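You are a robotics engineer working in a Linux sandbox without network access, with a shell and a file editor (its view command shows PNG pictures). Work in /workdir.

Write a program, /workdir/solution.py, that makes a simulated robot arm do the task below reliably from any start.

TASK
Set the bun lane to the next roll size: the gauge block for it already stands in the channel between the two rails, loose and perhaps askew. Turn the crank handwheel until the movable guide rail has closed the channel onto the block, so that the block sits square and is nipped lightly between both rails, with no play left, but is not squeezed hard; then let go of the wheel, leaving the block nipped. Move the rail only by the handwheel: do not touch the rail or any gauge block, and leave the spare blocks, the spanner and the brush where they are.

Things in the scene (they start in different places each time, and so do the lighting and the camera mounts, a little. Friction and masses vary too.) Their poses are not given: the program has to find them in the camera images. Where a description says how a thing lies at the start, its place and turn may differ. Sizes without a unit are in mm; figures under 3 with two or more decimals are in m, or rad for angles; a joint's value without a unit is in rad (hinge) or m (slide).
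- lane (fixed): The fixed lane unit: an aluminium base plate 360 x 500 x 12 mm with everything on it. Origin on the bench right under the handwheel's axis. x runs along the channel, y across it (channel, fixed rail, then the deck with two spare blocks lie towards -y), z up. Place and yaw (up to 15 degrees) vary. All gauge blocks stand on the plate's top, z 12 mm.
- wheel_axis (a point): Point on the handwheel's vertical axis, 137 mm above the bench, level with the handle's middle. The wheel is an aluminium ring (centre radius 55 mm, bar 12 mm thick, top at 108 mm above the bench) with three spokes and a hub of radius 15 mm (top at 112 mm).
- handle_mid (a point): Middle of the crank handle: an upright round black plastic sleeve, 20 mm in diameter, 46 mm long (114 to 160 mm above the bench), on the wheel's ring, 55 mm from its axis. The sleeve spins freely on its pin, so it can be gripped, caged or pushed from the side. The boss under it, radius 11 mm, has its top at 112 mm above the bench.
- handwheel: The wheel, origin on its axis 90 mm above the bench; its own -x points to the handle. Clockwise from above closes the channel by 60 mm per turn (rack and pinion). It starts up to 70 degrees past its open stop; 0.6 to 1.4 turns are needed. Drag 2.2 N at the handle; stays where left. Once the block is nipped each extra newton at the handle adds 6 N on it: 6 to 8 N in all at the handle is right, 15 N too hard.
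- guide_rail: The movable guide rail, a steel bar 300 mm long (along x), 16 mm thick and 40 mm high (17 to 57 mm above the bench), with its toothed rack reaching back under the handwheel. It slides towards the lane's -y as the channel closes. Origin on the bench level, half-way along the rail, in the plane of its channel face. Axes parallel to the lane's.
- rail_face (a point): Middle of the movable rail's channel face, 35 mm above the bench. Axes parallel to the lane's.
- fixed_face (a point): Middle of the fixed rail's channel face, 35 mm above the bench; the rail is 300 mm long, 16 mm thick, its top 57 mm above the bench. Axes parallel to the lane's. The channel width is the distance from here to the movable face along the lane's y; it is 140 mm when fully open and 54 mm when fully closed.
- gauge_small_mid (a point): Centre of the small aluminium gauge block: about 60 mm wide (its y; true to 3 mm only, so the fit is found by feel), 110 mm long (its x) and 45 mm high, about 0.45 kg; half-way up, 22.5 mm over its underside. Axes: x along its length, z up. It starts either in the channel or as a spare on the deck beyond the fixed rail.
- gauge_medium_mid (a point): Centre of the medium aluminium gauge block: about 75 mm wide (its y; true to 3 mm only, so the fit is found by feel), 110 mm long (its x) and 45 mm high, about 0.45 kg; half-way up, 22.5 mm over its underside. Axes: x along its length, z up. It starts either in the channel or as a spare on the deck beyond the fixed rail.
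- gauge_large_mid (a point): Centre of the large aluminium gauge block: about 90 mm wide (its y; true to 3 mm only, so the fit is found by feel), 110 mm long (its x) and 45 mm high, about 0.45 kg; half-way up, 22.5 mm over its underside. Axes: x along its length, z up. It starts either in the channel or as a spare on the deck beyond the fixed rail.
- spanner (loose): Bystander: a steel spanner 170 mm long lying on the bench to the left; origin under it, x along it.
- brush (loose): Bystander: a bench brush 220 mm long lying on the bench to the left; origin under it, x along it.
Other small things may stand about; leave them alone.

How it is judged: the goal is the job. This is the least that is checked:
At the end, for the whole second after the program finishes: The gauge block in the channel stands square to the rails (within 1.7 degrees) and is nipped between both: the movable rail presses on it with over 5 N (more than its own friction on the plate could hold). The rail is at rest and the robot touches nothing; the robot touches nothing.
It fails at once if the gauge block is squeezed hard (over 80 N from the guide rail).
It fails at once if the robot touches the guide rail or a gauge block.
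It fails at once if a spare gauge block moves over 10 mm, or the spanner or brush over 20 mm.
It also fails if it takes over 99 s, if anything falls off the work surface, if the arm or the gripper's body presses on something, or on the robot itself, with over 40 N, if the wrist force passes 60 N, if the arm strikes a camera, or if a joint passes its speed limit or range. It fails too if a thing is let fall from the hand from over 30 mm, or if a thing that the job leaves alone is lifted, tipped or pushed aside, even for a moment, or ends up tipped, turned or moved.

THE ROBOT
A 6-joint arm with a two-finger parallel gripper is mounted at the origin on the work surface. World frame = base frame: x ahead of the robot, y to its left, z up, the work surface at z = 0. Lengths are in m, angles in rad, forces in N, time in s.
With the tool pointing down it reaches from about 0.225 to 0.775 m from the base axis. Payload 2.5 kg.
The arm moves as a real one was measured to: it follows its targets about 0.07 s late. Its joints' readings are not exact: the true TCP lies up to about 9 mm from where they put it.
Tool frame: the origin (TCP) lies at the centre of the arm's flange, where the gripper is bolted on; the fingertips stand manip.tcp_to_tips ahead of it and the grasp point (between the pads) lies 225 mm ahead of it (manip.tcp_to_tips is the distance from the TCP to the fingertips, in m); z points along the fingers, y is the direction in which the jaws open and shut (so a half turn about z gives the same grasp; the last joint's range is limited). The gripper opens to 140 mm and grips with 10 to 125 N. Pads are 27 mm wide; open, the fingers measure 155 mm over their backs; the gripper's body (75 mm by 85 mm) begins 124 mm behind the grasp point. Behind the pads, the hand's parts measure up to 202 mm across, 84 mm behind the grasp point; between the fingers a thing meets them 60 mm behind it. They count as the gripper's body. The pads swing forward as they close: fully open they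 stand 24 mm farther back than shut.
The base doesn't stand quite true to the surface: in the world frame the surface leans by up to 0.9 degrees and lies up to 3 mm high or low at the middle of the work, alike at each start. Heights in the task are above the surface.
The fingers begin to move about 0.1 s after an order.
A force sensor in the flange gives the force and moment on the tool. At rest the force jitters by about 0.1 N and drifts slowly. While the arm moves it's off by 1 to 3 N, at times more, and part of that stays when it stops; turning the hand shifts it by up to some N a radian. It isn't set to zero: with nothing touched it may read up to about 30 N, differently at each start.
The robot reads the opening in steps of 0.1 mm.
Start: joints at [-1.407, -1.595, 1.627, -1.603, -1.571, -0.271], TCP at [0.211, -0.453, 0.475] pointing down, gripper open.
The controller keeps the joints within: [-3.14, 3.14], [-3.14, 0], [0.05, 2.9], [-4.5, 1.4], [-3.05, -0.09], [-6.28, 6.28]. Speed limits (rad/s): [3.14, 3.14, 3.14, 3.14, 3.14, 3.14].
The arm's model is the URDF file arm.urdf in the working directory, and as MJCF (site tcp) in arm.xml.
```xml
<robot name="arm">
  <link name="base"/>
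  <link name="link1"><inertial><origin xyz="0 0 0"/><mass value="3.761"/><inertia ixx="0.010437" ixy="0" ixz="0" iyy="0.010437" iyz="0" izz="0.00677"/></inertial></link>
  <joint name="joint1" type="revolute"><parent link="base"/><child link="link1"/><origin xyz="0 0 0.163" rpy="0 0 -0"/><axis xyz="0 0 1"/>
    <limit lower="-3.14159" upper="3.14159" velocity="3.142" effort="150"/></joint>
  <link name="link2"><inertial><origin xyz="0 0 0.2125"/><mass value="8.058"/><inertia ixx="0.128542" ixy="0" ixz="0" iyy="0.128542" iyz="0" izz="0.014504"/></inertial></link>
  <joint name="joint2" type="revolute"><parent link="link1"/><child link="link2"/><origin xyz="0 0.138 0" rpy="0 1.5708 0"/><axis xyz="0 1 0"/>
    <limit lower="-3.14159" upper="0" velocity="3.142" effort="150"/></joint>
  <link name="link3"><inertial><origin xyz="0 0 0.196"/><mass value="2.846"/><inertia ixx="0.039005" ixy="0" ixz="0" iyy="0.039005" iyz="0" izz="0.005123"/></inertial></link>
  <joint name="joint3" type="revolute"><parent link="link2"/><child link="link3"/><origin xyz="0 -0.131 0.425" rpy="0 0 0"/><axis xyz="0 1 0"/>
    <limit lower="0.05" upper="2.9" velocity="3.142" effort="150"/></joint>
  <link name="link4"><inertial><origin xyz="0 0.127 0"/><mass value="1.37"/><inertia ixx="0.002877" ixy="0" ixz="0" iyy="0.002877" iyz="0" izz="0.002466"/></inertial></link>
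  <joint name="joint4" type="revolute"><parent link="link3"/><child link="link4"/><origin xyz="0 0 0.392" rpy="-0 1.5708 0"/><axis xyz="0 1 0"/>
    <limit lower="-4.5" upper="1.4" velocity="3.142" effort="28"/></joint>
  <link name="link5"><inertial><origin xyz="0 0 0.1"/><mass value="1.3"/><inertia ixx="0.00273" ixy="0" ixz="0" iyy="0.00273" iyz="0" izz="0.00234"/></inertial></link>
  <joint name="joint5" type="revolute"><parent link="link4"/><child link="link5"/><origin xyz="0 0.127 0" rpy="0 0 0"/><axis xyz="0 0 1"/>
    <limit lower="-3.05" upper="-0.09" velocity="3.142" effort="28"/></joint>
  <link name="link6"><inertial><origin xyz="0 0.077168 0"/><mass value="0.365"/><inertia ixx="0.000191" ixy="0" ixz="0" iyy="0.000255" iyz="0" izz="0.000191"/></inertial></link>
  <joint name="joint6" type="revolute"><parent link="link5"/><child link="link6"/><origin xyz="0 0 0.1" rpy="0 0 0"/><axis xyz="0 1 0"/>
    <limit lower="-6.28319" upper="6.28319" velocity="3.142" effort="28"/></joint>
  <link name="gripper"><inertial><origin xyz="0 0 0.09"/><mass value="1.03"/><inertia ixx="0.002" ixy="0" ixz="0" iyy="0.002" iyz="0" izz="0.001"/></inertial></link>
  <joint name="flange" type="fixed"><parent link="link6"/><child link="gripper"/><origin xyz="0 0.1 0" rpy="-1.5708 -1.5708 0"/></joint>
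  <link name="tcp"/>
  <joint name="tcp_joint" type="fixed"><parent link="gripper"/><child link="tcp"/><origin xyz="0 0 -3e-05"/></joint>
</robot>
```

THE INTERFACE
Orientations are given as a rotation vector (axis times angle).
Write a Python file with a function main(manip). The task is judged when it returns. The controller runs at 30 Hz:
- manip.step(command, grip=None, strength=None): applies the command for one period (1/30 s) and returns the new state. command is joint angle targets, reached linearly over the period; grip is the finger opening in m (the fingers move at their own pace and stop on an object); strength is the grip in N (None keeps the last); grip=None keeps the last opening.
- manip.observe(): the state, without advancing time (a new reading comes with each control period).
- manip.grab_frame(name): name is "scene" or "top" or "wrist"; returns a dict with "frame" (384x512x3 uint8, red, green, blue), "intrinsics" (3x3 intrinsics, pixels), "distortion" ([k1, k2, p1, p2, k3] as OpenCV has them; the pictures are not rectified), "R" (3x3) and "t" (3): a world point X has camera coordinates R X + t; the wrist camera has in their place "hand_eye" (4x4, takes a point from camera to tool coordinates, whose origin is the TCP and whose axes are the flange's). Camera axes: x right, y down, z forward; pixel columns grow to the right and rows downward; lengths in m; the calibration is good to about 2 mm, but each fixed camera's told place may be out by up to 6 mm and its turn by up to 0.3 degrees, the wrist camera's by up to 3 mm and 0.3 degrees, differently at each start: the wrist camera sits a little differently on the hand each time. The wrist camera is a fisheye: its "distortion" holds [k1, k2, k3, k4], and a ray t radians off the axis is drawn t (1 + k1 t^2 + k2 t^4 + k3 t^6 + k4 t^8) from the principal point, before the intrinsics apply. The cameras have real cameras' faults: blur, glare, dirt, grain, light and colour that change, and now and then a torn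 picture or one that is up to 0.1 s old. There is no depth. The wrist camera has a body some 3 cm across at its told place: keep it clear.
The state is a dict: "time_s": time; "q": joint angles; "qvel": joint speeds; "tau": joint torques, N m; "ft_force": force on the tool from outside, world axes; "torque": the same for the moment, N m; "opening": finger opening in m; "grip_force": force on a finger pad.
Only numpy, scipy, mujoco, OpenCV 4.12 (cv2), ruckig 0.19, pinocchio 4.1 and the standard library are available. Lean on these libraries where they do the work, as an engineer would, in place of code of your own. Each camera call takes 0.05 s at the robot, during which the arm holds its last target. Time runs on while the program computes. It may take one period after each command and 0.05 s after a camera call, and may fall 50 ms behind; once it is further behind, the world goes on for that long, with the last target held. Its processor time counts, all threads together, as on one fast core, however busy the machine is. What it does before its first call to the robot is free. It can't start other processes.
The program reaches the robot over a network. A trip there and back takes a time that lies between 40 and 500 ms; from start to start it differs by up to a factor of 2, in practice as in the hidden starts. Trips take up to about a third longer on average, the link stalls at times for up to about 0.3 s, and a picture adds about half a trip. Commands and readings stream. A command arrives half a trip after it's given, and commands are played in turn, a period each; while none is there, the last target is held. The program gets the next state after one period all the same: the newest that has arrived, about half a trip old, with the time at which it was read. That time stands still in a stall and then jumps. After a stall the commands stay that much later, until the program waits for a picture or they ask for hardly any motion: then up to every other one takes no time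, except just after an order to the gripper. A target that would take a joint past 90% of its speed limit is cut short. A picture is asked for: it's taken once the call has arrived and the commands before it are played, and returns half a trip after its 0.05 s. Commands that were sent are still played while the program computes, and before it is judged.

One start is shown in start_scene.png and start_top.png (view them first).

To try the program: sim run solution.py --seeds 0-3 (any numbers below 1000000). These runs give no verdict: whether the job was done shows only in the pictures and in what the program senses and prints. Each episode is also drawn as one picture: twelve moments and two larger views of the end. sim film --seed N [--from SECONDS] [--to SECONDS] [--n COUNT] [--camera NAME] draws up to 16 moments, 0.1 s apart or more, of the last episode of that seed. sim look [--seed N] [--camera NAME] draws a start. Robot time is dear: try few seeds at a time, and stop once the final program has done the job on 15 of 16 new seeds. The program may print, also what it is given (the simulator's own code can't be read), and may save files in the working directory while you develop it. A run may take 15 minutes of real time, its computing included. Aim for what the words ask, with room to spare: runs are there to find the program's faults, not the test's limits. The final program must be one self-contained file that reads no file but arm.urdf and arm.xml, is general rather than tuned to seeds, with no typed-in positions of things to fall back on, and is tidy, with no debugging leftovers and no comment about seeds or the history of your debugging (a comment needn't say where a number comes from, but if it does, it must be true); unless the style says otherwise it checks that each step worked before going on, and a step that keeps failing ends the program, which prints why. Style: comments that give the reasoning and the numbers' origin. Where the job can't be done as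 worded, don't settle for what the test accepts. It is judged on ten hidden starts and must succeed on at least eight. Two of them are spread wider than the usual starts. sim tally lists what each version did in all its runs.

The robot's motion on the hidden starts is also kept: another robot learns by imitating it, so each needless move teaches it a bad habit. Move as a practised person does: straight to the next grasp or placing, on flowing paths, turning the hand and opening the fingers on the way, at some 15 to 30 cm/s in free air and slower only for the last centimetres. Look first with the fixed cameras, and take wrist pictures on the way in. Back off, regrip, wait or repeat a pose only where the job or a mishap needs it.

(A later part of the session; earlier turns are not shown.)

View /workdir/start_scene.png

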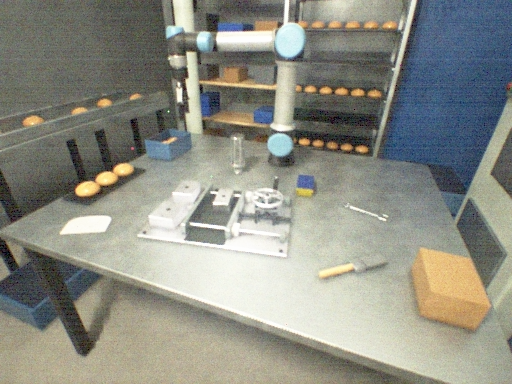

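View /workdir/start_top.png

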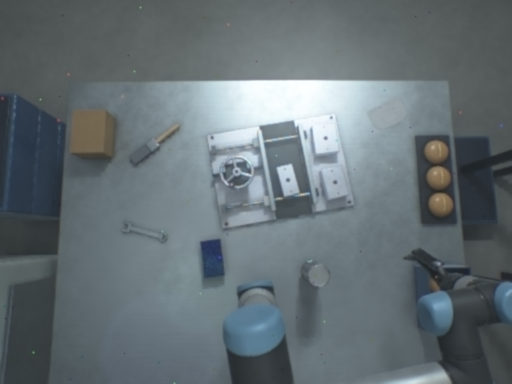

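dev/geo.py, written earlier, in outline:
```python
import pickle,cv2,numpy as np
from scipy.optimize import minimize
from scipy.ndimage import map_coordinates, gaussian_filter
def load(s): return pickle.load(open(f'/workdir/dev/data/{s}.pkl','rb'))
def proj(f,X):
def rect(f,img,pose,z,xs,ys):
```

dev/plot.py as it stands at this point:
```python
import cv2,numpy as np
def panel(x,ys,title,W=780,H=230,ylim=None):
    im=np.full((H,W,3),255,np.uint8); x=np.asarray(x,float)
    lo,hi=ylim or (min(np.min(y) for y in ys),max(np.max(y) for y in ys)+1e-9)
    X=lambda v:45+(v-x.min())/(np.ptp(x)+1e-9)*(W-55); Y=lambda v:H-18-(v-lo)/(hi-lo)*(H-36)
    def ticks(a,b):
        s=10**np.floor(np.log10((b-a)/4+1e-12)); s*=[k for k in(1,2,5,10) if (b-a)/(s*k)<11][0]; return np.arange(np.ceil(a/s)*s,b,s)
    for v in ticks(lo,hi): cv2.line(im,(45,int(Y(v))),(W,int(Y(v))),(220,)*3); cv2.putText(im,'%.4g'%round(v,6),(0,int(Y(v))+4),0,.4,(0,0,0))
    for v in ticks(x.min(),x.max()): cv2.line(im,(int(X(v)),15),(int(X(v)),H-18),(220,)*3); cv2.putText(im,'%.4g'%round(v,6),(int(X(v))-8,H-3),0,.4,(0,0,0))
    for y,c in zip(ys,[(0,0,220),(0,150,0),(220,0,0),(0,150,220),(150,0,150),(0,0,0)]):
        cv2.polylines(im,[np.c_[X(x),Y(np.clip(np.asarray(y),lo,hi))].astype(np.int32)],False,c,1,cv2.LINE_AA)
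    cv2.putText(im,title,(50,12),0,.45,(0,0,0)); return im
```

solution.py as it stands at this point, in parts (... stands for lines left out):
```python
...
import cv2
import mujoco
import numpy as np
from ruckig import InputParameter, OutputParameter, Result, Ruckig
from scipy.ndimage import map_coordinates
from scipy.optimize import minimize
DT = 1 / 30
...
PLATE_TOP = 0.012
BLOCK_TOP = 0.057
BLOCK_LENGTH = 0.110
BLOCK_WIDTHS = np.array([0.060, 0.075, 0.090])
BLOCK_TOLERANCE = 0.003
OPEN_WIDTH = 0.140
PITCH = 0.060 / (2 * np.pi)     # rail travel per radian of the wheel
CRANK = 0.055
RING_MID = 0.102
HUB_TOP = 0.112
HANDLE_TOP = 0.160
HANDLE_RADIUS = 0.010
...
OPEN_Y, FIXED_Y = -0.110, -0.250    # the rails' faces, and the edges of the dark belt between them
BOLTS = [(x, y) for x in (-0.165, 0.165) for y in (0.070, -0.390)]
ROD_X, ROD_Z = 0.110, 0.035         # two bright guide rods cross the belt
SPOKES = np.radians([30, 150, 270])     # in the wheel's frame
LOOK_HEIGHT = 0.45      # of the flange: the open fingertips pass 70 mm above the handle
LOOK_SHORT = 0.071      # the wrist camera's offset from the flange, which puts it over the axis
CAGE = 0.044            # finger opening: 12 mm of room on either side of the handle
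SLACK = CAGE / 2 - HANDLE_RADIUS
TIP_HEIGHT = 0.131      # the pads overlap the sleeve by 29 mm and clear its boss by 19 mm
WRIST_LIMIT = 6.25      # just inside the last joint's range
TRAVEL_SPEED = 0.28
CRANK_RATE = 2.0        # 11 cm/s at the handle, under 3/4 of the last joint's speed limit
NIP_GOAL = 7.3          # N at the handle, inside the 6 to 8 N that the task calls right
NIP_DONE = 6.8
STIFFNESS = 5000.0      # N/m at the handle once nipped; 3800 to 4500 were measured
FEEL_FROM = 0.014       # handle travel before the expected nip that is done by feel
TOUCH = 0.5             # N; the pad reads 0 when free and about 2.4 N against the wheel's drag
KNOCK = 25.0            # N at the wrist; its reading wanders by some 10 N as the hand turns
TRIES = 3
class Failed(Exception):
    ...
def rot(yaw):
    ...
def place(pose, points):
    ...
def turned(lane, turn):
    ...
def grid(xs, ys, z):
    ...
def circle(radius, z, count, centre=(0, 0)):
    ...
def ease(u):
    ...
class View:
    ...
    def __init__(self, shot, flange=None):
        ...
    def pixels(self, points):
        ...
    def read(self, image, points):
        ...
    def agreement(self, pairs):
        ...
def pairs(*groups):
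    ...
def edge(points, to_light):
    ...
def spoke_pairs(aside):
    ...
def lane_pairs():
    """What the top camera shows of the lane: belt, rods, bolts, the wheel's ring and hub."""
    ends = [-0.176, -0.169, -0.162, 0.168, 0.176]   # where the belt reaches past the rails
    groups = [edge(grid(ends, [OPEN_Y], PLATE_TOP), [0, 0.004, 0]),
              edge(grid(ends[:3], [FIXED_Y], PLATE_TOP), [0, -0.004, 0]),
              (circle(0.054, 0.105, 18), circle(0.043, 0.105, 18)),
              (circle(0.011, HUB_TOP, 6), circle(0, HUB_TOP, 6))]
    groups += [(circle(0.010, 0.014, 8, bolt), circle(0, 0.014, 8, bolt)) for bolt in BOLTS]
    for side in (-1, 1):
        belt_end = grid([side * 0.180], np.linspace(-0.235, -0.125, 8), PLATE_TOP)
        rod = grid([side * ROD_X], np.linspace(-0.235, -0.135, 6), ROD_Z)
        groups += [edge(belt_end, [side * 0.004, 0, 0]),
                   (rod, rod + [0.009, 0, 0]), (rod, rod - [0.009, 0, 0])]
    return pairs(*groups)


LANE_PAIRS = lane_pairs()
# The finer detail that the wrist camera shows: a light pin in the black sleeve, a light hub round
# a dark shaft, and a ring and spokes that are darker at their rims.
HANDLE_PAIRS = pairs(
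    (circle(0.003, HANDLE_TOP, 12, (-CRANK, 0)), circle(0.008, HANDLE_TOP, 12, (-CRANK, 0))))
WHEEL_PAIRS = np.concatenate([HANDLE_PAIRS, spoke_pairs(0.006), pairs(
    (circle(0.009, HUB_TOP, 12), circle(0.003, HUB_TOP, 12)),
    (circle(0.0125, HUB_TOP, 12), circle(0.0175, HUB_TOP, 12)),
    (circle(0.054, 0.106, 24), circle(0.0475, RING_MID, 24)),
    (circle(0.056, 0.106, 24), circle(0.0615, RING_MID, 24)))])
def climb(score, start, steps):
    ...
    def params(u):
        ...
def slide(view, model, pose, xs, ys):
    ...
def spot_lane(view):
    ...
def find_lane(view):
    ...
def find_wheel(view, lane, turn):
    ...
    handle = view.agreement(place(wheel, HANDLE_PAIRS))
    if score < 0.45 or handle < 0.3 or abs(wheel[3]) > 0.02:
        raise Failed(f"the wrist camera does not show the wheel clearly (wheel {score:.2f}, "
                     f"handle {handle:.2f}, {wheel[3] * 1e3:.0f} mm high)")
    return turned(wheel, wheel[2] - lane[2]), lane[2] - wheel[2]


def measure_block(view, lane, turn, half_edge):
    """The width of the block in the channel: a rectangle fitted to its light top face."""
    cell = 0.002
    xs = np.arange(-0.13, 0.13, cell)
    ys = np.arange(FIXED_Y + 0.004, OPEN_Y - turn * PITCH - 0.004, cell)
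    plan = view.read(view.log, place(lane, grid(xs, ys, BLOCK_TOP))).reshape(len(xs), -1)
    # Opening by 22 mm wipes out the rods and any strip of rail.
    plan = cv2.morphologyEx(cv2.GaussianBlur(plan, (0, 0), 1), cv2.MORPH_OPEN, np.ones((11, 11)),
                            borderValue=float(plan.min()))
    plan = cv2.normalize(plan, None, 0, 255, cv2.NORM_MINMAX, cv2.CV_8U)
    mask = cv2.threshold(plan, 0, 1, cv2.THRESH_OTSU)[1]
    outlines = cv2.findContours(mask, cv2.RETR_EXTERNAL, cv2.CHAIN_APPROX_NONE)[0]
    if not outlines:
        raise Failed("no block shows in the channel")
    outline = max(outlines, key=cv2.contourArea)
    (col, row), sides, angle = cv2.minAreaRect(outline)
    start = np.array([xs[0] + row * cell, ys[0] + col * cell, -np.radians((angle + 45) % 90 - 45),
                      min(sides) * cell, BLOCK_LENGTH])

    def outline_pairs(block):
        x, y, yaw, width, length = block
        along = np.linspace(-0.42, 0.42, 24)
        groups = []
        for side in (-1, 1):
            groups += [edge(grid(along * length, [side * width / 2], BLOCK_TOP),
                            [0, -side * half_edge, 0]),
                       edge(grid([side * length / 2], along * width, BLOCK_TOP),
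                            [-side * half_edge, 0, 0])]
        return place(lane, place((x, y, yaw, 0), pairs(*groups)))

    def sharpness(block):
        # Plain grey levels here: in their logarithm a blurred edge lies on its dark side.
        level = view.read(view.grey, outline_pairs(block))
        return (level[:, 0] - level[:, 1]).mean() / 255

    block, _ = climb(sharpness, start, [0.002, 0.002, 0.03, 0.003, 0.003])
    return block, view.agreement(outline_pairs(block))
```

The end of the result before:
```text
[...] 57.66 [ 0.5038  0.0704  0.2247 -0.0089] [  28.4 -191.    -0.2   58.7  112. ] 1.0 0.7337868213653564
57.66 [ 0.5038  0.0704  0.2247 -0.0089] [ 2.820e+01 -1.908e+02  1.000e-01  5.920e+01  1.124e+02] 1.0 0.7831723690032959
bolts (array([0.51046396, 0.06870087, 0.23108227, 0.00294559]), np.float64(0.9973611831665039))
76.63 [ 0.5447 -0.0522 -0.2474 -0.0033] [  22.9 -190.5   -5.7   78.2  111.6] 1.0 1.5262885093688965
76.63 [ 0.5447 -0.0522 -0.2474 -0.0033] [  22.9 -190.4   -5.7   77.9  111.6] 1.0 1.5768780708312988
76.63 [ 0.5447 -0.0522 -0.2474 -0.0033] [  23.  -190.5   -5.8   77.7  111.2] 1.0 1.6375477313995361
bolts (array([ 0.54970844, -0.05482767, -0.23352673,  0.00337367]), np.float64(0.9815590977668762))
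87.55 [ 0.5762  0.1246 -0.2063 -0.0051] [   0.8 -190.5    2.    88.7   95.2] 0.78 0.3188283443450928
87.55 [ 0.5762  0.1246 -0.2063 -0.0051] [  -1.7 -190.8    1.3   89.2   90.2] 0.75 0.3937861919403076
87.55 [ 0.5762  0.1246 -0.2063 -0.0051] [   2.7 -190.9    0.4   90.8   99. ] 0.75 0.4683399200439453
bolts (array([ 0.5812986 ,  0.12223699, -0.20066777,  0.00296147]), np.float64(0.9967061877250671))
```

```bash
cd /workdir; cat > dev/t2.py <<'E'
import sys,glob,pickle,time; sys.path[:0]=['.','dev']
from solution import *
ims=[];i2=[]
for fn in sorted(glob.glob('dev/data/e_*')):
    o=pickle.load(open(fn,'rb')); vt=View(o['top']); lane0,turn=find_lane(vt)
    v=View(o['wrist'],np.linalg.inv(o['wrist']['hand_eye']@o['T'])); lane,turn=find_wheel(v,lane0,turn)
    print(-v.R.T@v.t, lane, lane0)
    for vv,ln,fr,k,out,r in((v,lane,o['wrist'],3.5,ims,85),(vt,lane0,o['top'],5,i2,60)):
        c=vv.pixels(place(ln,[[0,-.05,0.05]]))[0].astype(int)
        im=cv2.resize(fr['frame'][c[1]-r:c[1]+r,c[0]-r:c[0]+r,::-1],(600,600),interpolation=cv2.INTER_CUBIC); k=300/r
        P=np.vstack([place(turned(ln,turn),WHEEL_PAIRS[:,1]),place(ln,LANE_PAIRS[-36:,0]),place(ln,[[*b,.014] for b in BOLTS])])
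        for u in vv.pixels(P): cv2.circle(im,tuple(((u-c+r+.5)*k-.5).round().astype(int).tolist()),1,(0,0,255),-1)
        out.append(im)
cv2.imwrite('/tmp/a.png',np.vstack([np.hstack(ims),np.hstack(i2)]))
E
python dev/t2.py
```

View /tmp/a.png

```text
[0.50667089 0.08235183 0.42958533] [ 0.50382839  0.07042364  0.22469487 -0.00892258] [0.49959366 0.08087975 0.22469487 0.        ]
[ 0.55034188 -0.0502638   0.42958399] [ 0.54474308 -0.05223185 -0.24735833 -0.00333553] [ 0.5433518  -0.04830695 -0.24735833  0.        ]
[0.58236887 0.12812346 0.42958542] [ 0.57620562  0.12464489 -0.2063114  -0.00512039] [ 0.57530086  0.12973878 -0.2063114   0.        ]
```

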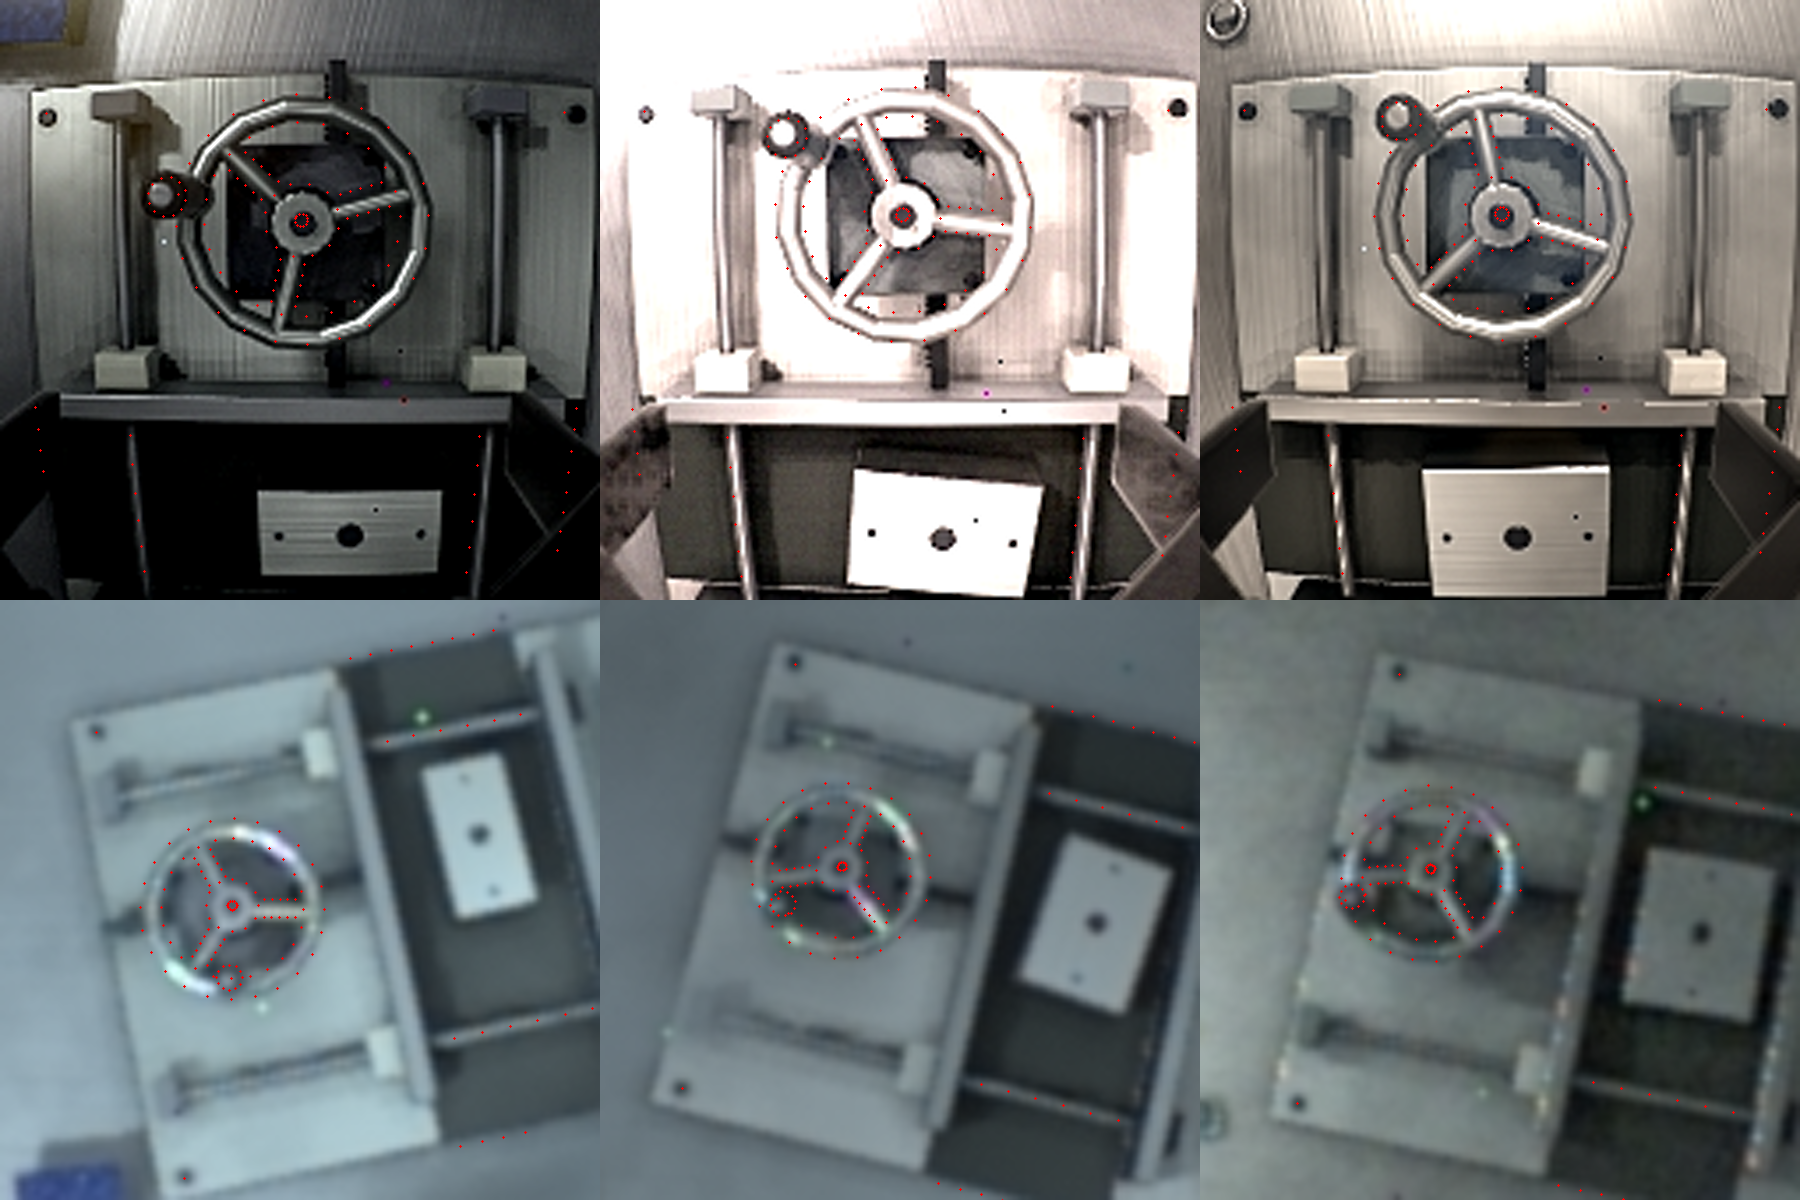

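```bash
cd /workdir; python - <<'E'
s=open('solution.py').read()
s=s[:s.index("def measure_block")]
s=s.replace("circle(0.0475, RING_MID, 24)","circle(0.0480, RING_MID, 24)").replace("circle(0.0615, RING_MID, 24)","circle(0.0605, RING_MID, 24)")
s+='''def spot_block(view, lane, turn):
    """Rough (x, y, yaw, width, length) of the block in the lane's frame: the light patch on the
    dark belt."""
    cell = 0.002
    xs = np.arange(-0.15, 0.15, cell)
    ys = np.arange(FIXED_Y + 0.004, OPEN_Y - turn * PITCH - 0.004, cell)
    plan = view.read(view.log, place(lane, grid(xs, ys, BLOCK_TOP))).reshape(len(xs), -1)
    plan = cv2.normalize(plan, None, 0, 255, cv2.NORM_MINMAX, cv2.CV_8U)
    # A median over 30 mm wipes out the rods, the block's holes and any strip of rail.
    plan = cv2.medianBlur(cv2.copyMakeBorder(plan, 0, 0, 1, 1, cv2.BORDER_CONSTANT), 15)[:, 1:-1]
    mask = cv2.threshold(plan, 0, 1, cv2.THRESH_OTSU)[1]
    outlines = cv2.findContours(mask, cv2.RETR_EXTERNAL, cv2.CHAIN_APPROX_NONE)[0]
    if not outlines:
        raise Failed("no block shows in the channel")
    (col, row), sides, angle = cv2.minAreaRect(max(outlines, key=cv2.contourArea))
    return np.array([xs[0] + row * cell, ys[0] + col * cell, -np.radians((angle + 45) % 90 - 45),
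                     min(sides) * cell, BLOCK_LENGTH])


def measure_block(view, lane, block):
    """Fit the rectangle `block` to the block's top face; returns it and the block's width."""
    def outline(block, aside):
        x, y, yaw, width, length = block
        along, groups = np.linspace(-0.42, 0.42, 24), []
        for side in (-1, 1):
            groups += [edge(grid(along * length, [side * width / 2], BLOCK_TOP),
                            [0, -side * aside, 0]),
                       edge(grid([side * length / 2], along * width, BLOCK_TOP),
                            [-side * aside, 0, 0])]
        return place((x, y, yaw, 0), pairs(*groups))

    def sharpness(block):
        # Plain grey levels here: in their logarithm a blurred edge lies on its dark side.
        level = view.read(view.grey, place(lane, outline(block, 0.0025)))
        return (level[:, 0] - level[:, 1]).mean() / 255

    span = np.linspace(-0.014, 0.014, 15)
    shifted, _ = slide(view, outline(block, 0.004), lane, span, span)
    start = block + np.r_[(shifted - lane)[:2] @ rot(lane[2])[:2, :2], 0, 0, 0]
    block, _ = climb(sharpness, start, [0.002, 0.002, 0.03, 0.003, 0.003])
    score = view.agreement(place(lane, outline(block, 0.003)))
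    # Glare and an error in height swell the width about as much as they do the known length.
    swell = block[4] - BLOCK_LENGTH
    width = block[3] - swell
    if score < 0.5 or abs(swell) > 0.006 or abs(BLOCK_WIDTHS - width).min() > 0.006:
        raise Failed(f"the block in the channel does not fit a gauge (score {score:.2f}, "
                     f"{block[3] * 1e3:.0f} by {block[4] * 1e3:.0f} mm)")
    return block, width


# ------------------------------------------------------------------------------------ motion

class Profile:
    """Jerk-limited motion of one coordinate towards a target that may change at any time."""

    def __init__(self, position, speed, acceleration, jerk):
        self.planner, self.now, self.next = Ruckig(1, DT), InputParameter(1), OutputParameter(1)
        self.now.current_position = [position]
        self.now.max_velocity = [speed]
        self.now.max_acceleration = [acceleration]
        self.now.max_jerk = [jerk]
        self.arrived = False

    def towards(self, target):
        self.now.target_position = [target]
        self.arrived = self.planner.update(self.now, self.next) == Result.Finished
        self.next.pass_to_input(self.now)
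        return self.next.new_position[0]


class Arm:
    """The arm with its tool pointing down, where the tool's yaw is joint 1 minus joint 6."""

    def __init__(self, manip):
        self.model = mujoco.MjModel.from_xml_path("arm.xml")
        self.data = mujoco.MjData(self.model)
        self.manip = manip
        self.state = manip.observe()
        self.q = np.array(self.state["q"])      # the last command
        self.force_at_rest = np.array(self.state["ft_force"])

    def flange(self, q):
        self.data.qpos[:] = q
        mujoco.mj_kinematics(self.model, self.data)
        frame = np.eye(4)
        frame[:3, :3] = self.data.site("tcp").xmat.reshape(3, 3)
        frame[:3, 3] = self.data.site("tcp").xpos
        return frame

    def pose(self, q):
        x, y, z = self.flange(q)[:3, 3]
        return np.array([x, y, q[0] - q[5], z])

    def solve(self, pose):
        """Joint angles for a pose of the flange, by Newton's method from the last command."""
        q, jacobian = self.q.copy(), np.zeros((6, 6))
        wanted = rot(pose[2]) @ np.diag([1, -1, -1])
        for _ in range(50):
            q[5] = q[0] - pose[2]
            frame = self.flange(q)
            error = np.r_[pose[[0, 1, 3]] - frame[:3, 3],
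                          cv2.Rodrigues(wanted @ frame[:3, :3].T)[0].ravel()]
            if abs(error).max() < 3e-5:
                # At the very end of the wrist's range the pad pushes slightly askew instead.
                q[5] = min(q[5], WRIST_LIMIT)
                return q
            mujoco.mj_comPos(self.model, self.data)
            mujoco.mj_jacSite(self.model, self.data, jacobian[:3], jacobian[3:], 0)
            q += np.clip(np.linalg.solve(jacobian, error), -0.3, 0.3)
        raise Failed("the wheel is out of reach")

    def step(self, q, grip=None):
        self.q = q
        self.state = self.manip.step(q, grip)

    @property
    def push(self):
        """Force on the one loaded pad. The gripper reports the mean of both pads; unlike the
        wrist sensor, it has no offset and does not wander as the hand turns."""
        return 2 * self.state["grip_force"]

    def check_free(self):
        if np.linalg.norm(self.state["ft_force"] - self.force_at_rest) > KNOCK:
            raise Failed("the hand ran into something")

    def travel(self, pose, grip):
        """One sweep in joint space, which keeps the hand out at the wheel's distance from the
        base. The wrist's turn counts as travel too, so that it stays under 2 rad/s."""
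        start, end = self.q, self.solve(pose)
        length = max(np.linalg.norm((pose - self.pose(start))[[0, 1, 3]]),
                     abs(end - start).max() * TRAVEL_SPEED / 2.0, 0.001)
        profile = Profile(0.0, TRAVEL_SPEED, 0.7, 3.0)
        while not profile.arrived:
            self.step(start + (end - start) * profile.towards(length) / length, grip)

    def wrist_view(self):
        # The arm lags by 0.07 s and a picture can be 0.1 s old.
        for _ in range(4):
            self.step(self.q)
        return View(self.manip.grab_frame("wrist"), self.flange(self.q))


class Crank:
    """The hand's work at the wheel. `turn` is the wheel's turn as last seen or felt."""

    def __init__(self, arm, lane, turn):
        self.arm, self.lane, self.turn = arm, lane, turn

    def hand_pose(self, turn):
        """The flange's pose that has the trailing pad on the handle at this turn. The wrist
        camera points outwards: only then does the last joint's range hold the whole 1.4 turns."""
        wheel = turned(self.lane, turn)
        x, y, z = place(wheel, [-CRANK, SLACK, TIP_HEIGHT + self.arm.manip.tcp_to_tips])
        return np.array([x, y, wheel[2] + np.pi, z])

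    def hand_turn(self, q):
        """The inverse of hand_pose: the turn to which these joint angles push the wheel."""
        x, y, _, _ = self.arm.pose(q)
        yaw_turn = self.lane[2] + np.pi - (q[0] - q[5])
        if q[5] < WRIST_LIMIT - 0.01:
            return yaw_turn
        return yaw_turn

    def look(self):
        """Stop short of the handle with the camera over the axis. With the hand across the lane
        and wide open, the channel shows between the fingers."""
        x, y, z = place(self.lane, [0, -LOOK_SHORT, LOOK_HEIGHT])
        self.arm.travel(np.array([x, y, self.lane[2] + np.pi / 2, z]), 0.14)

        def see():
            view = self.arm.wrist_view()
            return view, *find_wheel(view, self.lane, self.turn)

        view, self.lane, self.turn = retry(see)
        return view

    def cage(self):
        """Swing over the handle and down round it in one curve. The sideways part is over
        before the fingertips reach the handle's top, which is half-way down."""
        arm = self.arm
        start = arm.pose(arm.q)
        way = self.hand_pose(self.turn - SLACK / CRANK) - start
        across, down = max(1.1, abs(way[2]) * 0.9), 1.1    # s; 0.9 s/rad peaks at 2.1 rad/s
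        for t in np.arange(DT, across + down / 2 + DT, DT):
            sideways, downward = ease(t / across), ease((t - across) / down + 0.5)
            arm.step(arm.solve(start + way * [sideways, sideways, sideways, downward]), CAGE)
            arm.check_free()

    def nip(self, expected):
        """Crank until the block is nipped, which should happen at the turn `expected`.

        Readings are some 0.2 s behind commands, and 3 mm of overrun at the handle would crush
        the block. So near the nip the command may lead the last *read* position only by the
        travel that would raise the last read force to the goal. That holds however slow the
        link is: if the readings stall, so does the hand.
        """
        arm = self.arm
        last = min(expected + 0.030 / CRANK, (OPEN_WIDTH - 0.054) / PITCH)
        profile = Profile(self.hand_turn(arm.q), CRANK_RATE, 3.0, 30.0)
        firm = 0
        while firm < 4:
            read_at, at = arm.state["time_s"], self.hand_turn(arm.state["q"])
            to_go = (expected - at) * CRANK
            # Before the nip is due a longer lead is risked, one that would end at 12 N.
            goal = NIP_GOAL if arm.push > 4 else np.interp(to_go, [0.004, 0.008], [NIP_GOAL, 13])
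            target = at + (goal - arm.push) / STIFFNESS / CRANK
            if arm.push < NIP_DONE:
                target = max(target, expected - FEEL_FROM / CRANK)
            arm.step(arm.solve(self.hand_pose(profile.towards(target))))
            arm.check_free()
            if arm.state["time_s"] > read_at:
                firm = firm + 1 if arm.push >= NIP_DONE else 0
            if arm.push > TOUCH:
                self.turn = at
            elif at - self.turn > 0.025 / CRANK:
                raise Failed("the handle is not between the fingers")
            if at > last:
                raise Failed("the channel closed past the block's width without nipping it")
        return arm.push

    def let_go(self):
        """Ease the pad 4 mm back and lift clear. The load comes off over tenths of a second, as
        a wheel let go with a jerk could spring back and leave play."""
        arm = self.arm
        turn = self.hand_turn(arm.q)
        start = arm.pose(arm.q)
        back = self.hand_pose(turn - 0.004 / CRANK) - self.hand_pose(turn)
        up = np.array([0, 0, 0, HANDLE_TOP - TIP_HEIGHT + 0.040])
        for t in np.arange(DT, 1.2, DT):
            arm.step(arm.solve(start + back * ease(t / 0.7) + up * ease((t - 0.35) / 0.8)))


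# --------------------------------------------------------------------------------------- job

def retry(step):
    for tries_left in reversed(range(TRIES)):
        try:
            return step()
        except Failed as why:
            if not tries_left:
                raise
            print(f"Trying again: {why}.")


def set_lane(manip):
    arm = Arm(manip)

    def survey():
        view = View(manip.grab_frame("top"))
        lane, turn = find_lane(view)
        return lane, turn, *measure_block(view, lane, spot_block(view, lane, turn))

    lane, turn, block, width = retry(survey)
    crank = Crank(arm, lane, turn)
    view = crank.look()
    b2, w2 = measure_block(view, crank.lane, block)
    print("DBG", (block * 1e3).round(1), round(width * 1e3, 2), (b2 * 1e3).round(1), round(w2 * 1e3, 2), (crank.lane - lane).round(4), np.degrees([turn, crank.turn]).round(1))
    width = max(width, w2)
    crank.cage()
    force = crank.nip((OPEN_WIDTH - width) / PITCH)
    print(f"Nipped with {force:.1f} N at a width of {(OPEN_WIDTH - crank.turn * PITCH) * 1e3:.2f} mm.")
    crank.let_go()
    return crank


def main(manip):
    try:
        set_lane(manip)
    except Failed as why:
        print(f"Stopped: {why}.")
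'''
open('solution.py','w').write(s)
E
cat > dev/wrap.py <<'E'

import pickle
_main=main
class Rec:
    def __init__(s,m): s.m=m; s.tcp_to_tips=m.tcp_to_tips; s.log=[]; s.shots=[]; s.q=None
    def observe(s): return s.m.observe()
    def step(s,q,grip=None,strength=None):
        st=s.m.step(q,grip,strength); s.log.append((np.array(q),st)); s.q=np.array(q); return st
    def grab_frame(s,n):
        f=s.m.grab_frame(n); s.shots.append((n,f,s.q,s.m.observe()['q'])); return f
def main(manip):
    r=Rec(manip)
    try: EXTRA(r) if 'EXTRA' in globals() else _main(r)
    finally:
        i=int(abs(r.shots[0][1]['t'][0])*1e7); print('ID',i)
        pickle.dump({'log':r.log,'shots':r.shots},open('/workdir/dev/data/r_%d.pkl'%i,'wb'))
E
cat > dev/retouch.py <<'E'
def EXTRA(m):
    lg=Crank.let_go
    def let_go(self):
        arm=self.arm; t0=self.hand_turn(arm.q)
        for t in np.arange(DT,.8,DT): arm.step(arm.solve(self.hand_pose(t0-.004/CRANK*ease(t/.7))))
        for i in range(90): arm.step(arm.q)
        a=t0-.004/CRANK
        for d,v in((.002,.004),(.0021,.001),(-.002,.001)):
            n=int(abs(d)/v/DT)
            for i in range(n): a+=d/n/CRANK; arm.step(arm.solve(self.hand_pose(a)))
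        lg(self)
    Crank.let_go=let_go; _main(m)
E
cat > dev/t1.py <<'E'
import sys,glob,pickle,time; sys.path[:0]=['.','dev']
from solution import *
from geo import load
for s in range(20):
  for k in (0,1):
    v=View(load(s)['fr']['top'][k]); lane,turn=find_lane(v); b0=spot_block(v,lane,turn); b,w=measure_block(v,lane,b0)
    print(s,round(np.degrees(turn)),(b0*[1e3,1e3,57.3,1e3,1e3]).round(),(b*[1e3,1e3,57.3,1e3,1e3]).round(1),round(w*1e3,1),end=' | ' if k==0 else '\n')
for fn,w in zip(sorted(glob.glob('dev/data/e_*')),(57.66,76.63,87.55)):
    o=pickle.load(open(fn,'rb')); v=View(o['top']); lane,turn=find_lane(v); b,_=measure_block(v,lane,spot_block(v,lane,turn))
    v=View(o['wrist'],np.linalg.inv(o['wrist']['hand_eye']@o['T'])); lane,turn=find_wheel(v,lane,turn)
    print(w,lane,measure_block(v,lane,b))
E
OMP_NUM_THREADS=1 python -c "
import numpy as np; np.set_printoptions(suppress=True); exec(open('dev/t1.py').read())"
```

```text
0 39 [  18. -185.   -6.   80.  110.] [  18.9 -185.1   -5.6   78.4  111.8] 76.6 | 0 39 [  18. -185.   -6.   80.  110.] [  19.  -185.1   -5.7   78.4  111.7] 76.8
1 14 [  23. -181.   -0.   58.  110.] [  24.6 -181.1    0.9   58.1  110.3] 57.8 | 1 14 [  23. -181.   -0.   58.  110.] [  24.6 -181.     0.8   58.   110.3] 57.7
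2 46 [   6. -187.   -0.   90.  110.] [   5.1 -186.8    1.4   91.1  111.1] 90.0 | 2 46 [   6. -187.   -0.   90.  110.] [   5.3 -186.7    1.4   91.   111.3] 89.7
3 45 [ -25. -188.    5.   91.  110.] [ -25.5 -188.     4.9   90.   111.1] 88.9 | 3 45 [ -25. -188.    5.   91.  110.] [ -25.5 -188.     5.    89.9  111.1] 88.8
4 63 [   6. -189.   -4.   60.  110.] [   5.8 -188.3   -5.    58.3  112. ] 56.3 | 4 63 [   6. -189.   -5.   61.  110.] [   5.8 -188.3   -5.1   58.2  111.9] 56.4
5 34 [ -27. -188.   -3.   79.  110.] [ -27.4 -188.6   -3.3   78.6  110. ] 78.6 | 5 34 [ -27. -188.   -3.   79.  110.] [ -27.4 -188.6   -3.3   78.6  110. ] 78.6
6 15 [  34. -188.    3.   89.  110.] [  28.8 -188.     2.9   87.7  111.9] 85.7 | 6 15 [  33. -188.    3.   88.  110.] [  28.9 -187.8    2.9   87.7  112.2] 85.5
7 42 [ -12. -185.   -0.   90.  110.] [ -12.3 -186.1    0.6   89.1  110.9] 88.3 | 7 42 [ -12. -185.   -0.   90.  110.] [ -12.3 -186.     0.4   89.2  110.9] 88.3
8 40 [  22. -189.   -0.   90.  110.] [  22.  -188.3   -1.1   89.4  112.6] 86.8 | 8 40 [  22. -188.   -0.   88.  110.] [  22.  -188.3   -1.    89.5  112.7] 86.9
9 50 [  36. -189.   -2.   61.  110.] [  32.2 -188.7   -2.5   59.7  111.4] 58.3 | 9 50 [  35. -189.   -3.   61.  110.] [  32.1 -188.5   -2.4   59.7  111.1] 58.6
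10 9 [  -0. -190.    5.   90.  110.] [   0.5 -190.5    5.    87.6  110.2] 87.4 | 10 9 [  -0. -190.    5.   90.  110.] [   0.5 -190.4    5.    87.6  110.2] 87.4
11 57 [ -24. -185.   -0.   78.  110.] [ -21.9 -185.     0.    77.2  111.1] 76.0 | 11 57 [ -22. -185.   -0.   78.  110.] [ -21.8 -185.    -0.    77.   111. ] 76.1
12 63 [  10. -174.   -4.   64.  110.] [  10.  -173.2   -4.8   61.3  111.3] 60.0 | 12 63 [  10. -174.   -4.   64.  110.] [   9.9 -173.2   -4.8   61.4  111.2] 60.1
13 56 [  49. -176.   -3.   64.  110.] [  48.4 -174.9   -3.5   59.7  112.8] 56.8 | 13 56 [  49. -176.   -3.   64.  110.] [  48.5 -174.8   -3.5   59.7  112.8] 57.0
14 66 [  11. -189.   -0.   90.  110.] [   8.7 -188.2   -0.2   88.5  110.3] 88.2 | 14 66 [  10. -189.   -0.   90.  110.] [   8.7 -187.9   -0.3   89.   110.4] 88.6
15 36 [   5. -192.    4.   80.  110.] [   3.2 -190.9    3.6   77.4  110.1] 77.3 | 15 36 [   5. -192.    4.   80.  110.] [   3.2 -191.     3.7   77.5  110. ] 77.5
16 12 [ -29. -184.  -12.   61.  110.] [ -29.7 -183.6  -12.2   59.3  110.8] 58.5 | 16 12 [ -29. -184.  -12.   61.  110.] [ -29.6 -183.6  -12.1   59.5  110.9] 58.5
17 42 [ -18. -188.   -0.   80.  110.] [ -17.7 -188.4    1.3   79.7  110.8] 78.9 | 17 42 [ -18. -188.   -0.   80.  110.] [ -17.8 -188.4    1.3   79.7  111. ] 78.6
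18 45 [  33. -188.    2.   79.  110.] [  27.5 -187.9    2.4   77.8  112.2] 75.6 | 18 45 [  33. -188.    2.   79.  110.] [  27.4 -187.9    2.4   77.6  112. ] 75.6
19 30 [ -12. -186.   -0.   60.  110.] [ -12.1 -186.3    0.4   58.9  109.9] 59.0 | 19 30 [ -12. -186.   -0.   60.  110.] [ -12.1 -186.2    0.4   59.   109.9] 59.1
57.66 [ 0.50493649  0.06907426  0.22469487 -0.00163114] (array([ 0.02713364, -0.18544735, -0.00372693,  0.05713415,  0.11006635]), np.float64(0.057067801340742304))
76.63 [ 0.54488582 -0.0525059  -0.24735833 -0.00084203] (array([ 0.02265717, -0.18896702, -0.10089863,  0.07725763,  0.11061403]), np.float64(0.07664360265489796))
87.55 [ 0.57650983  0.12420465 -0.2063114  -0.00181081] (array([ 0.00818317, -0.18894403,  0.01524551,  0.08945486,  0.10965805]), np.float64(0.08979680973661067))
```

```bash
cd /workdir; cat solution.py dev/wrap.py dev/retouch.py > dev/run3.py; sim run dev/run3.py --seeds 2-5 | tee dev/o.txt
cat > dev/p4.py <<'E'
import re,pickle,sys
sys.path[:0]=['.','dev']
from solution import *; from plot import *
cols=[]
for s,i in re.findall(r'seed (\d+): .*?ID (\d+)',open('dev/o.txt').read(),re.S)[:4]:
    L=pickle.load(open(f'dev/data/r_{i}.pkl','rb'))['log']; t=np.array([x['time_s'] for _,x in L])
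    q=np.array([x['q'] for _,x in L]); qc=np.array([c for c,_ in L]); g=2*np.array([x['grip_force'] for _,x in L])
    a=(q[:,5]-q[:,0])*55; ac=(qc[:,5]-qc[:,0])*55
    k=np.argmax(np.convolve(g>6,np.ones(4),'same')>=4); m=(abs(a-a[k])<2)&(np.arange(len(a))>k-60)
    sl=np.s_[max(k-120,0):k+40]
    cols.append(np.vstack([panel(a[m]-a[k],[g[m]],'N vs mm '+s,W=450,H=450),panel(t,[g],'push',W=450),panel(t[sl],[np.gradient(ac)[sl]*30,g[sl]],'cmd speed',W=450,ylim=(-5,30)),panel(t,[[x['opening']*1e3 for _,x in L]],'open',W=450)]))
cv2.imwrite('/tmp/a.png',np.hstack(cols))
E
python dev/p4.py
```

View /tmp/a.png

```text
seed 2: ran (26.37 s, 0.45 s of it while the program computed)
  peaks (forces smoothed over 0.04 s; joint_speed as a share of its limit): {'wrist_N': 8.63, 'joint_speed': 0.62}
  printed:
    DBG [   5.1 -186.8   23.8   91.1  111.1] 89.97 [   8.2 -188.7   14.8   89.4  109.6] 89.74 [ 0.0012 -0.0056  0.     -0.0015] [46.5 45.2]
    Nipped with 7.1 N at a width of 87.28 mm.
    ID 574588
seed 3: ran (24.77 s, 0.23 s of it while the program computed)
  peaks (forces smoothed over 0.04 s; joint_speed as a share of its limit): {'wrist_N': 9.11, 'joint_speed': 0.63}
  printed:
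    DBG [ -25.5 -188.    86.4   90.   111.1] 88.94 [ -23.9 -192.5   83.6   88.7  109.5] 89.26 [ 0.004   0.0019  0.     -0.0017] [45.  42.8]
    Nipped with 7.1 N at a width of 87.57 mm.
    ID 175872
seed 4: ran (22.22 s, 0.35 s of it while the program computed)
  peaks (forces smoothed over 0.04 s; joint_speed as a share of its limit): {'wrist_N': 8.57, 'joint_speed': 0.7}
  printed:
    DBG [   5.8 -188.3  -87.5   58.3  112. ] 56.31 [   9.5 -192.   -88.9   57.5  110.5] 56.97 [ 0.0073 -0.0049 -0.     -0.0026] [63. 62.]
    Nipped with 7.5 N at a width of 57.73 mm.
    ID 347926
seed 5: ran (25.11 s, 0.59 s of it while the program computed)
  peaks (forces smoothed over 0.04 s; joint_speed as a share of its limit): {'wrist_N': 8.25, 'joint_speed': 0.69}
  printed:
    DBG [ -27.4 -188.6  -57.    78.6  110. ] 78.63 [ -24.9 -192.2  -60.8   77.4  109.1] 78.31 [ 0.0051  0.     -0.     -0.0037] [34.5 32.1]
    Nipped with 7.1 N at a width of 77.24 mm.
    ID 234572
seed 2 drawn, picture: /workdir/pics/film_30_2.png
seed 3 drawn, picture: /workdir/pics/film_30_3.png
seed 4 drawn, picture: /workdir/pics/film_30_4.png
seed 5 drawn, picture: /workdir/pics/film_30_5.png
4 run
```

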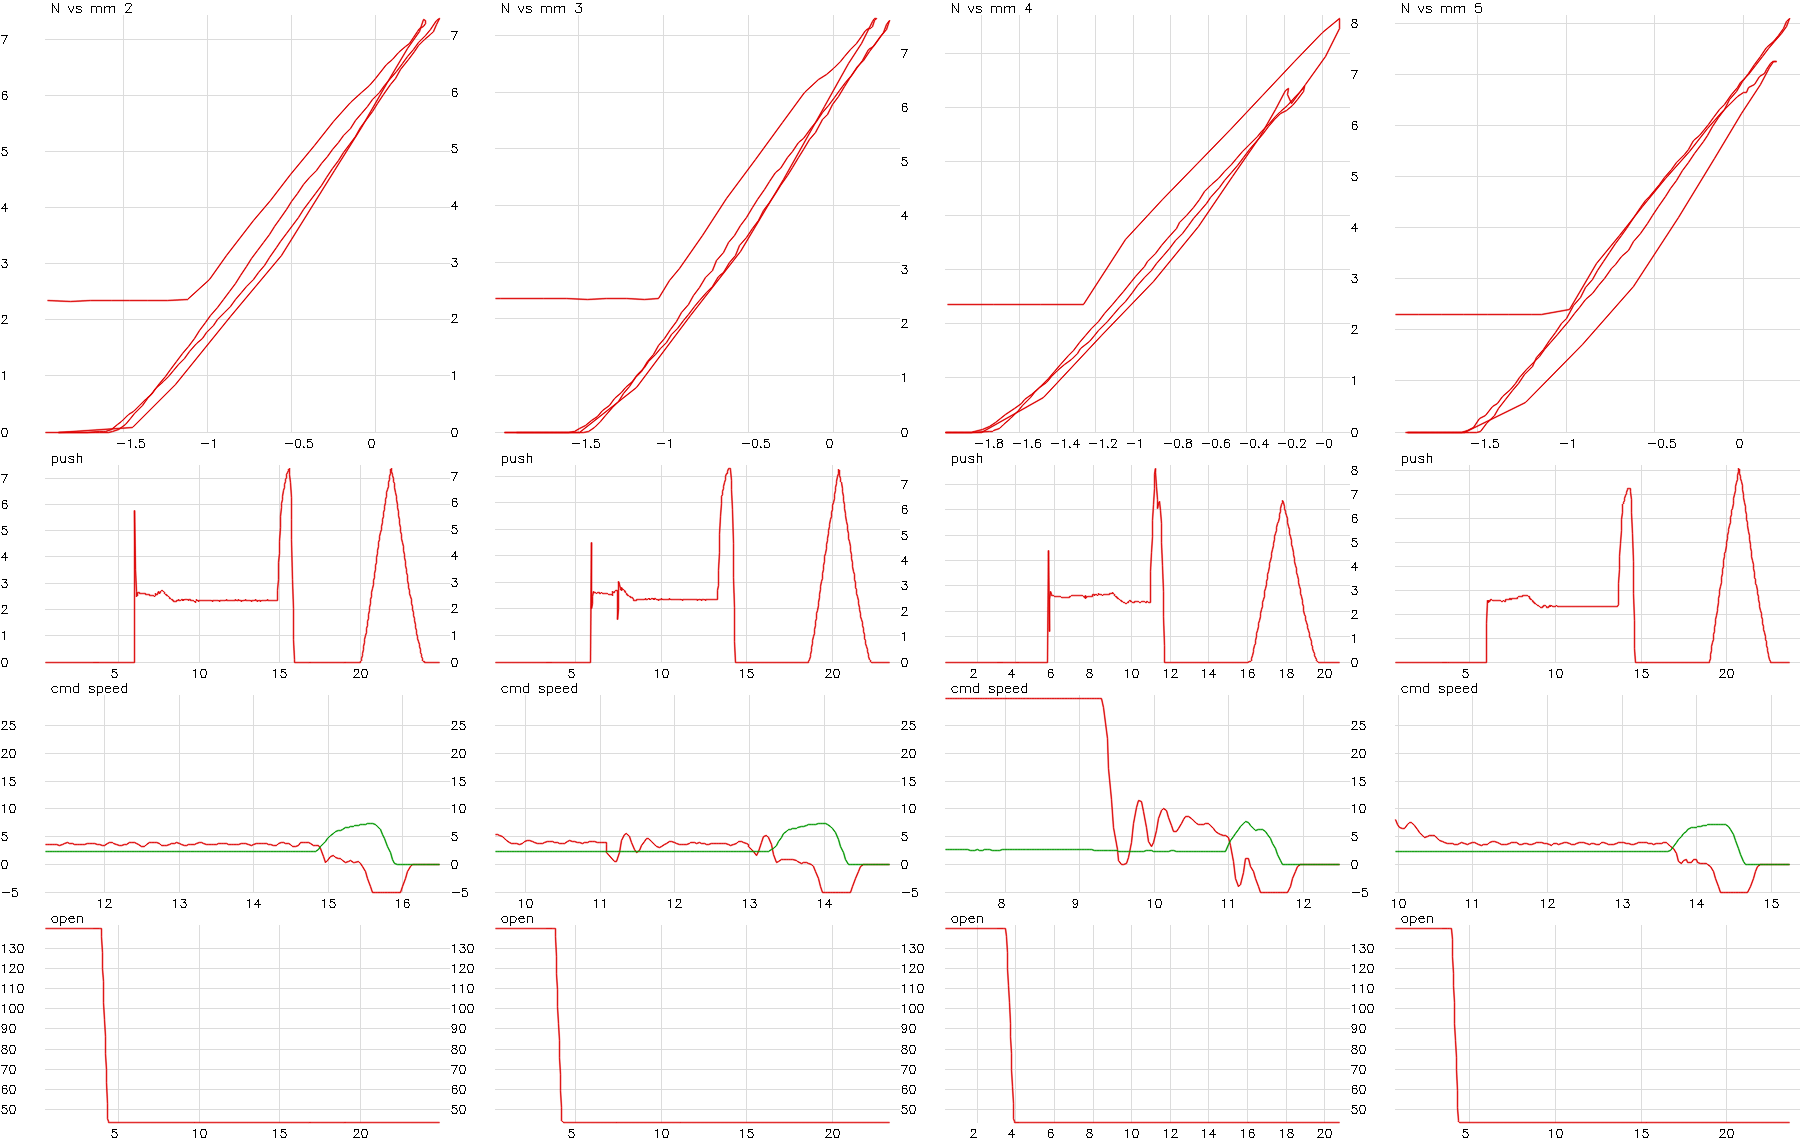

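```bash
cd /workdir; cat > dev/t3.py <<'E'
import sys,glob,pickle,time; sys.path[:0]=['.','dev']
from solution import *
np.set_printoptions(suppress=True,precision=2)
class M:
    def observe(s): return {'q':np.zeros(6),'ft_force':np.zeros(3)}
arm=Arm(M())
for fn in sorted(glob.glob('dev/data/w_*')):
    o=pickle.load(open(fn,'rb')); lane,turn=find_lane(View(o['top'])); print(fn,lane,np.degrees(turn))
    e=pickle.load(open(fn.replace('w_','e_'),'rb'))
    vs=[(View(w,arm.flange(q)),arm.pose(q)[2]) for w,q,_ in o['w']]+[(View(e['wrist'],np.linalg.inv(e['wrist']['hand_eye']@e['T'])),lane[2]+np.pi/2)]
    for v,yaw in vs:
        try:
            l,t=find_wheel(v,lane,turn); print('  yaw',np.degrees(yaw-lane[2]).round(),(l-lane)[:2]@rot(lane[2])[:2,:2]*1e3,round(l[3]*1e3,1),np.degrees(t).round(1))
        except Failed as x: print(x)
E
python dev/t3.py
```

```text
dev/data/w_124311.pkl [0.5  0.08 0.22 0.  ] 13.5
  yaw -41.0 [ 6.98 -8.04] -0.6 12.7
  yaw 139.0 [  6.12 -14.12] -2.3 14.7
  yaw 139.0 [  6.3  -14.22] -1.6 14.7
  yaw 90.0 [  2.58 -12.7 ] -1.6 15.2
dev/data/w_246591.pkl [ 0.54 -0.05 -0.25  0.  ] 39.0
  yaw -38.0 [2.75 0.03] 1.5 35.4
  yaw 142.0 [ 5.73 -2.51] 3.6 36.3
  yaw 142.0 [ 6.16 -3.16] 1.9 35.9
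  yaw 90.0 [ 2.52 -3.7 ] -0.8 35.4
dev/data/w_574588.pkl [ 0.58  0.13 -0.21  0.  ] 46.5
  yaw -46.0 [ 0.72 -1.58] -1.4 44.5
  yaw 134.0 [ 3.7  -3.35] 2.4 46.2
  yaw 134.0 [ 3.45 -4.07] 1.8 45.5
  yaw 90.0 [ 2.32 -5.17] -1.8 45.0
```

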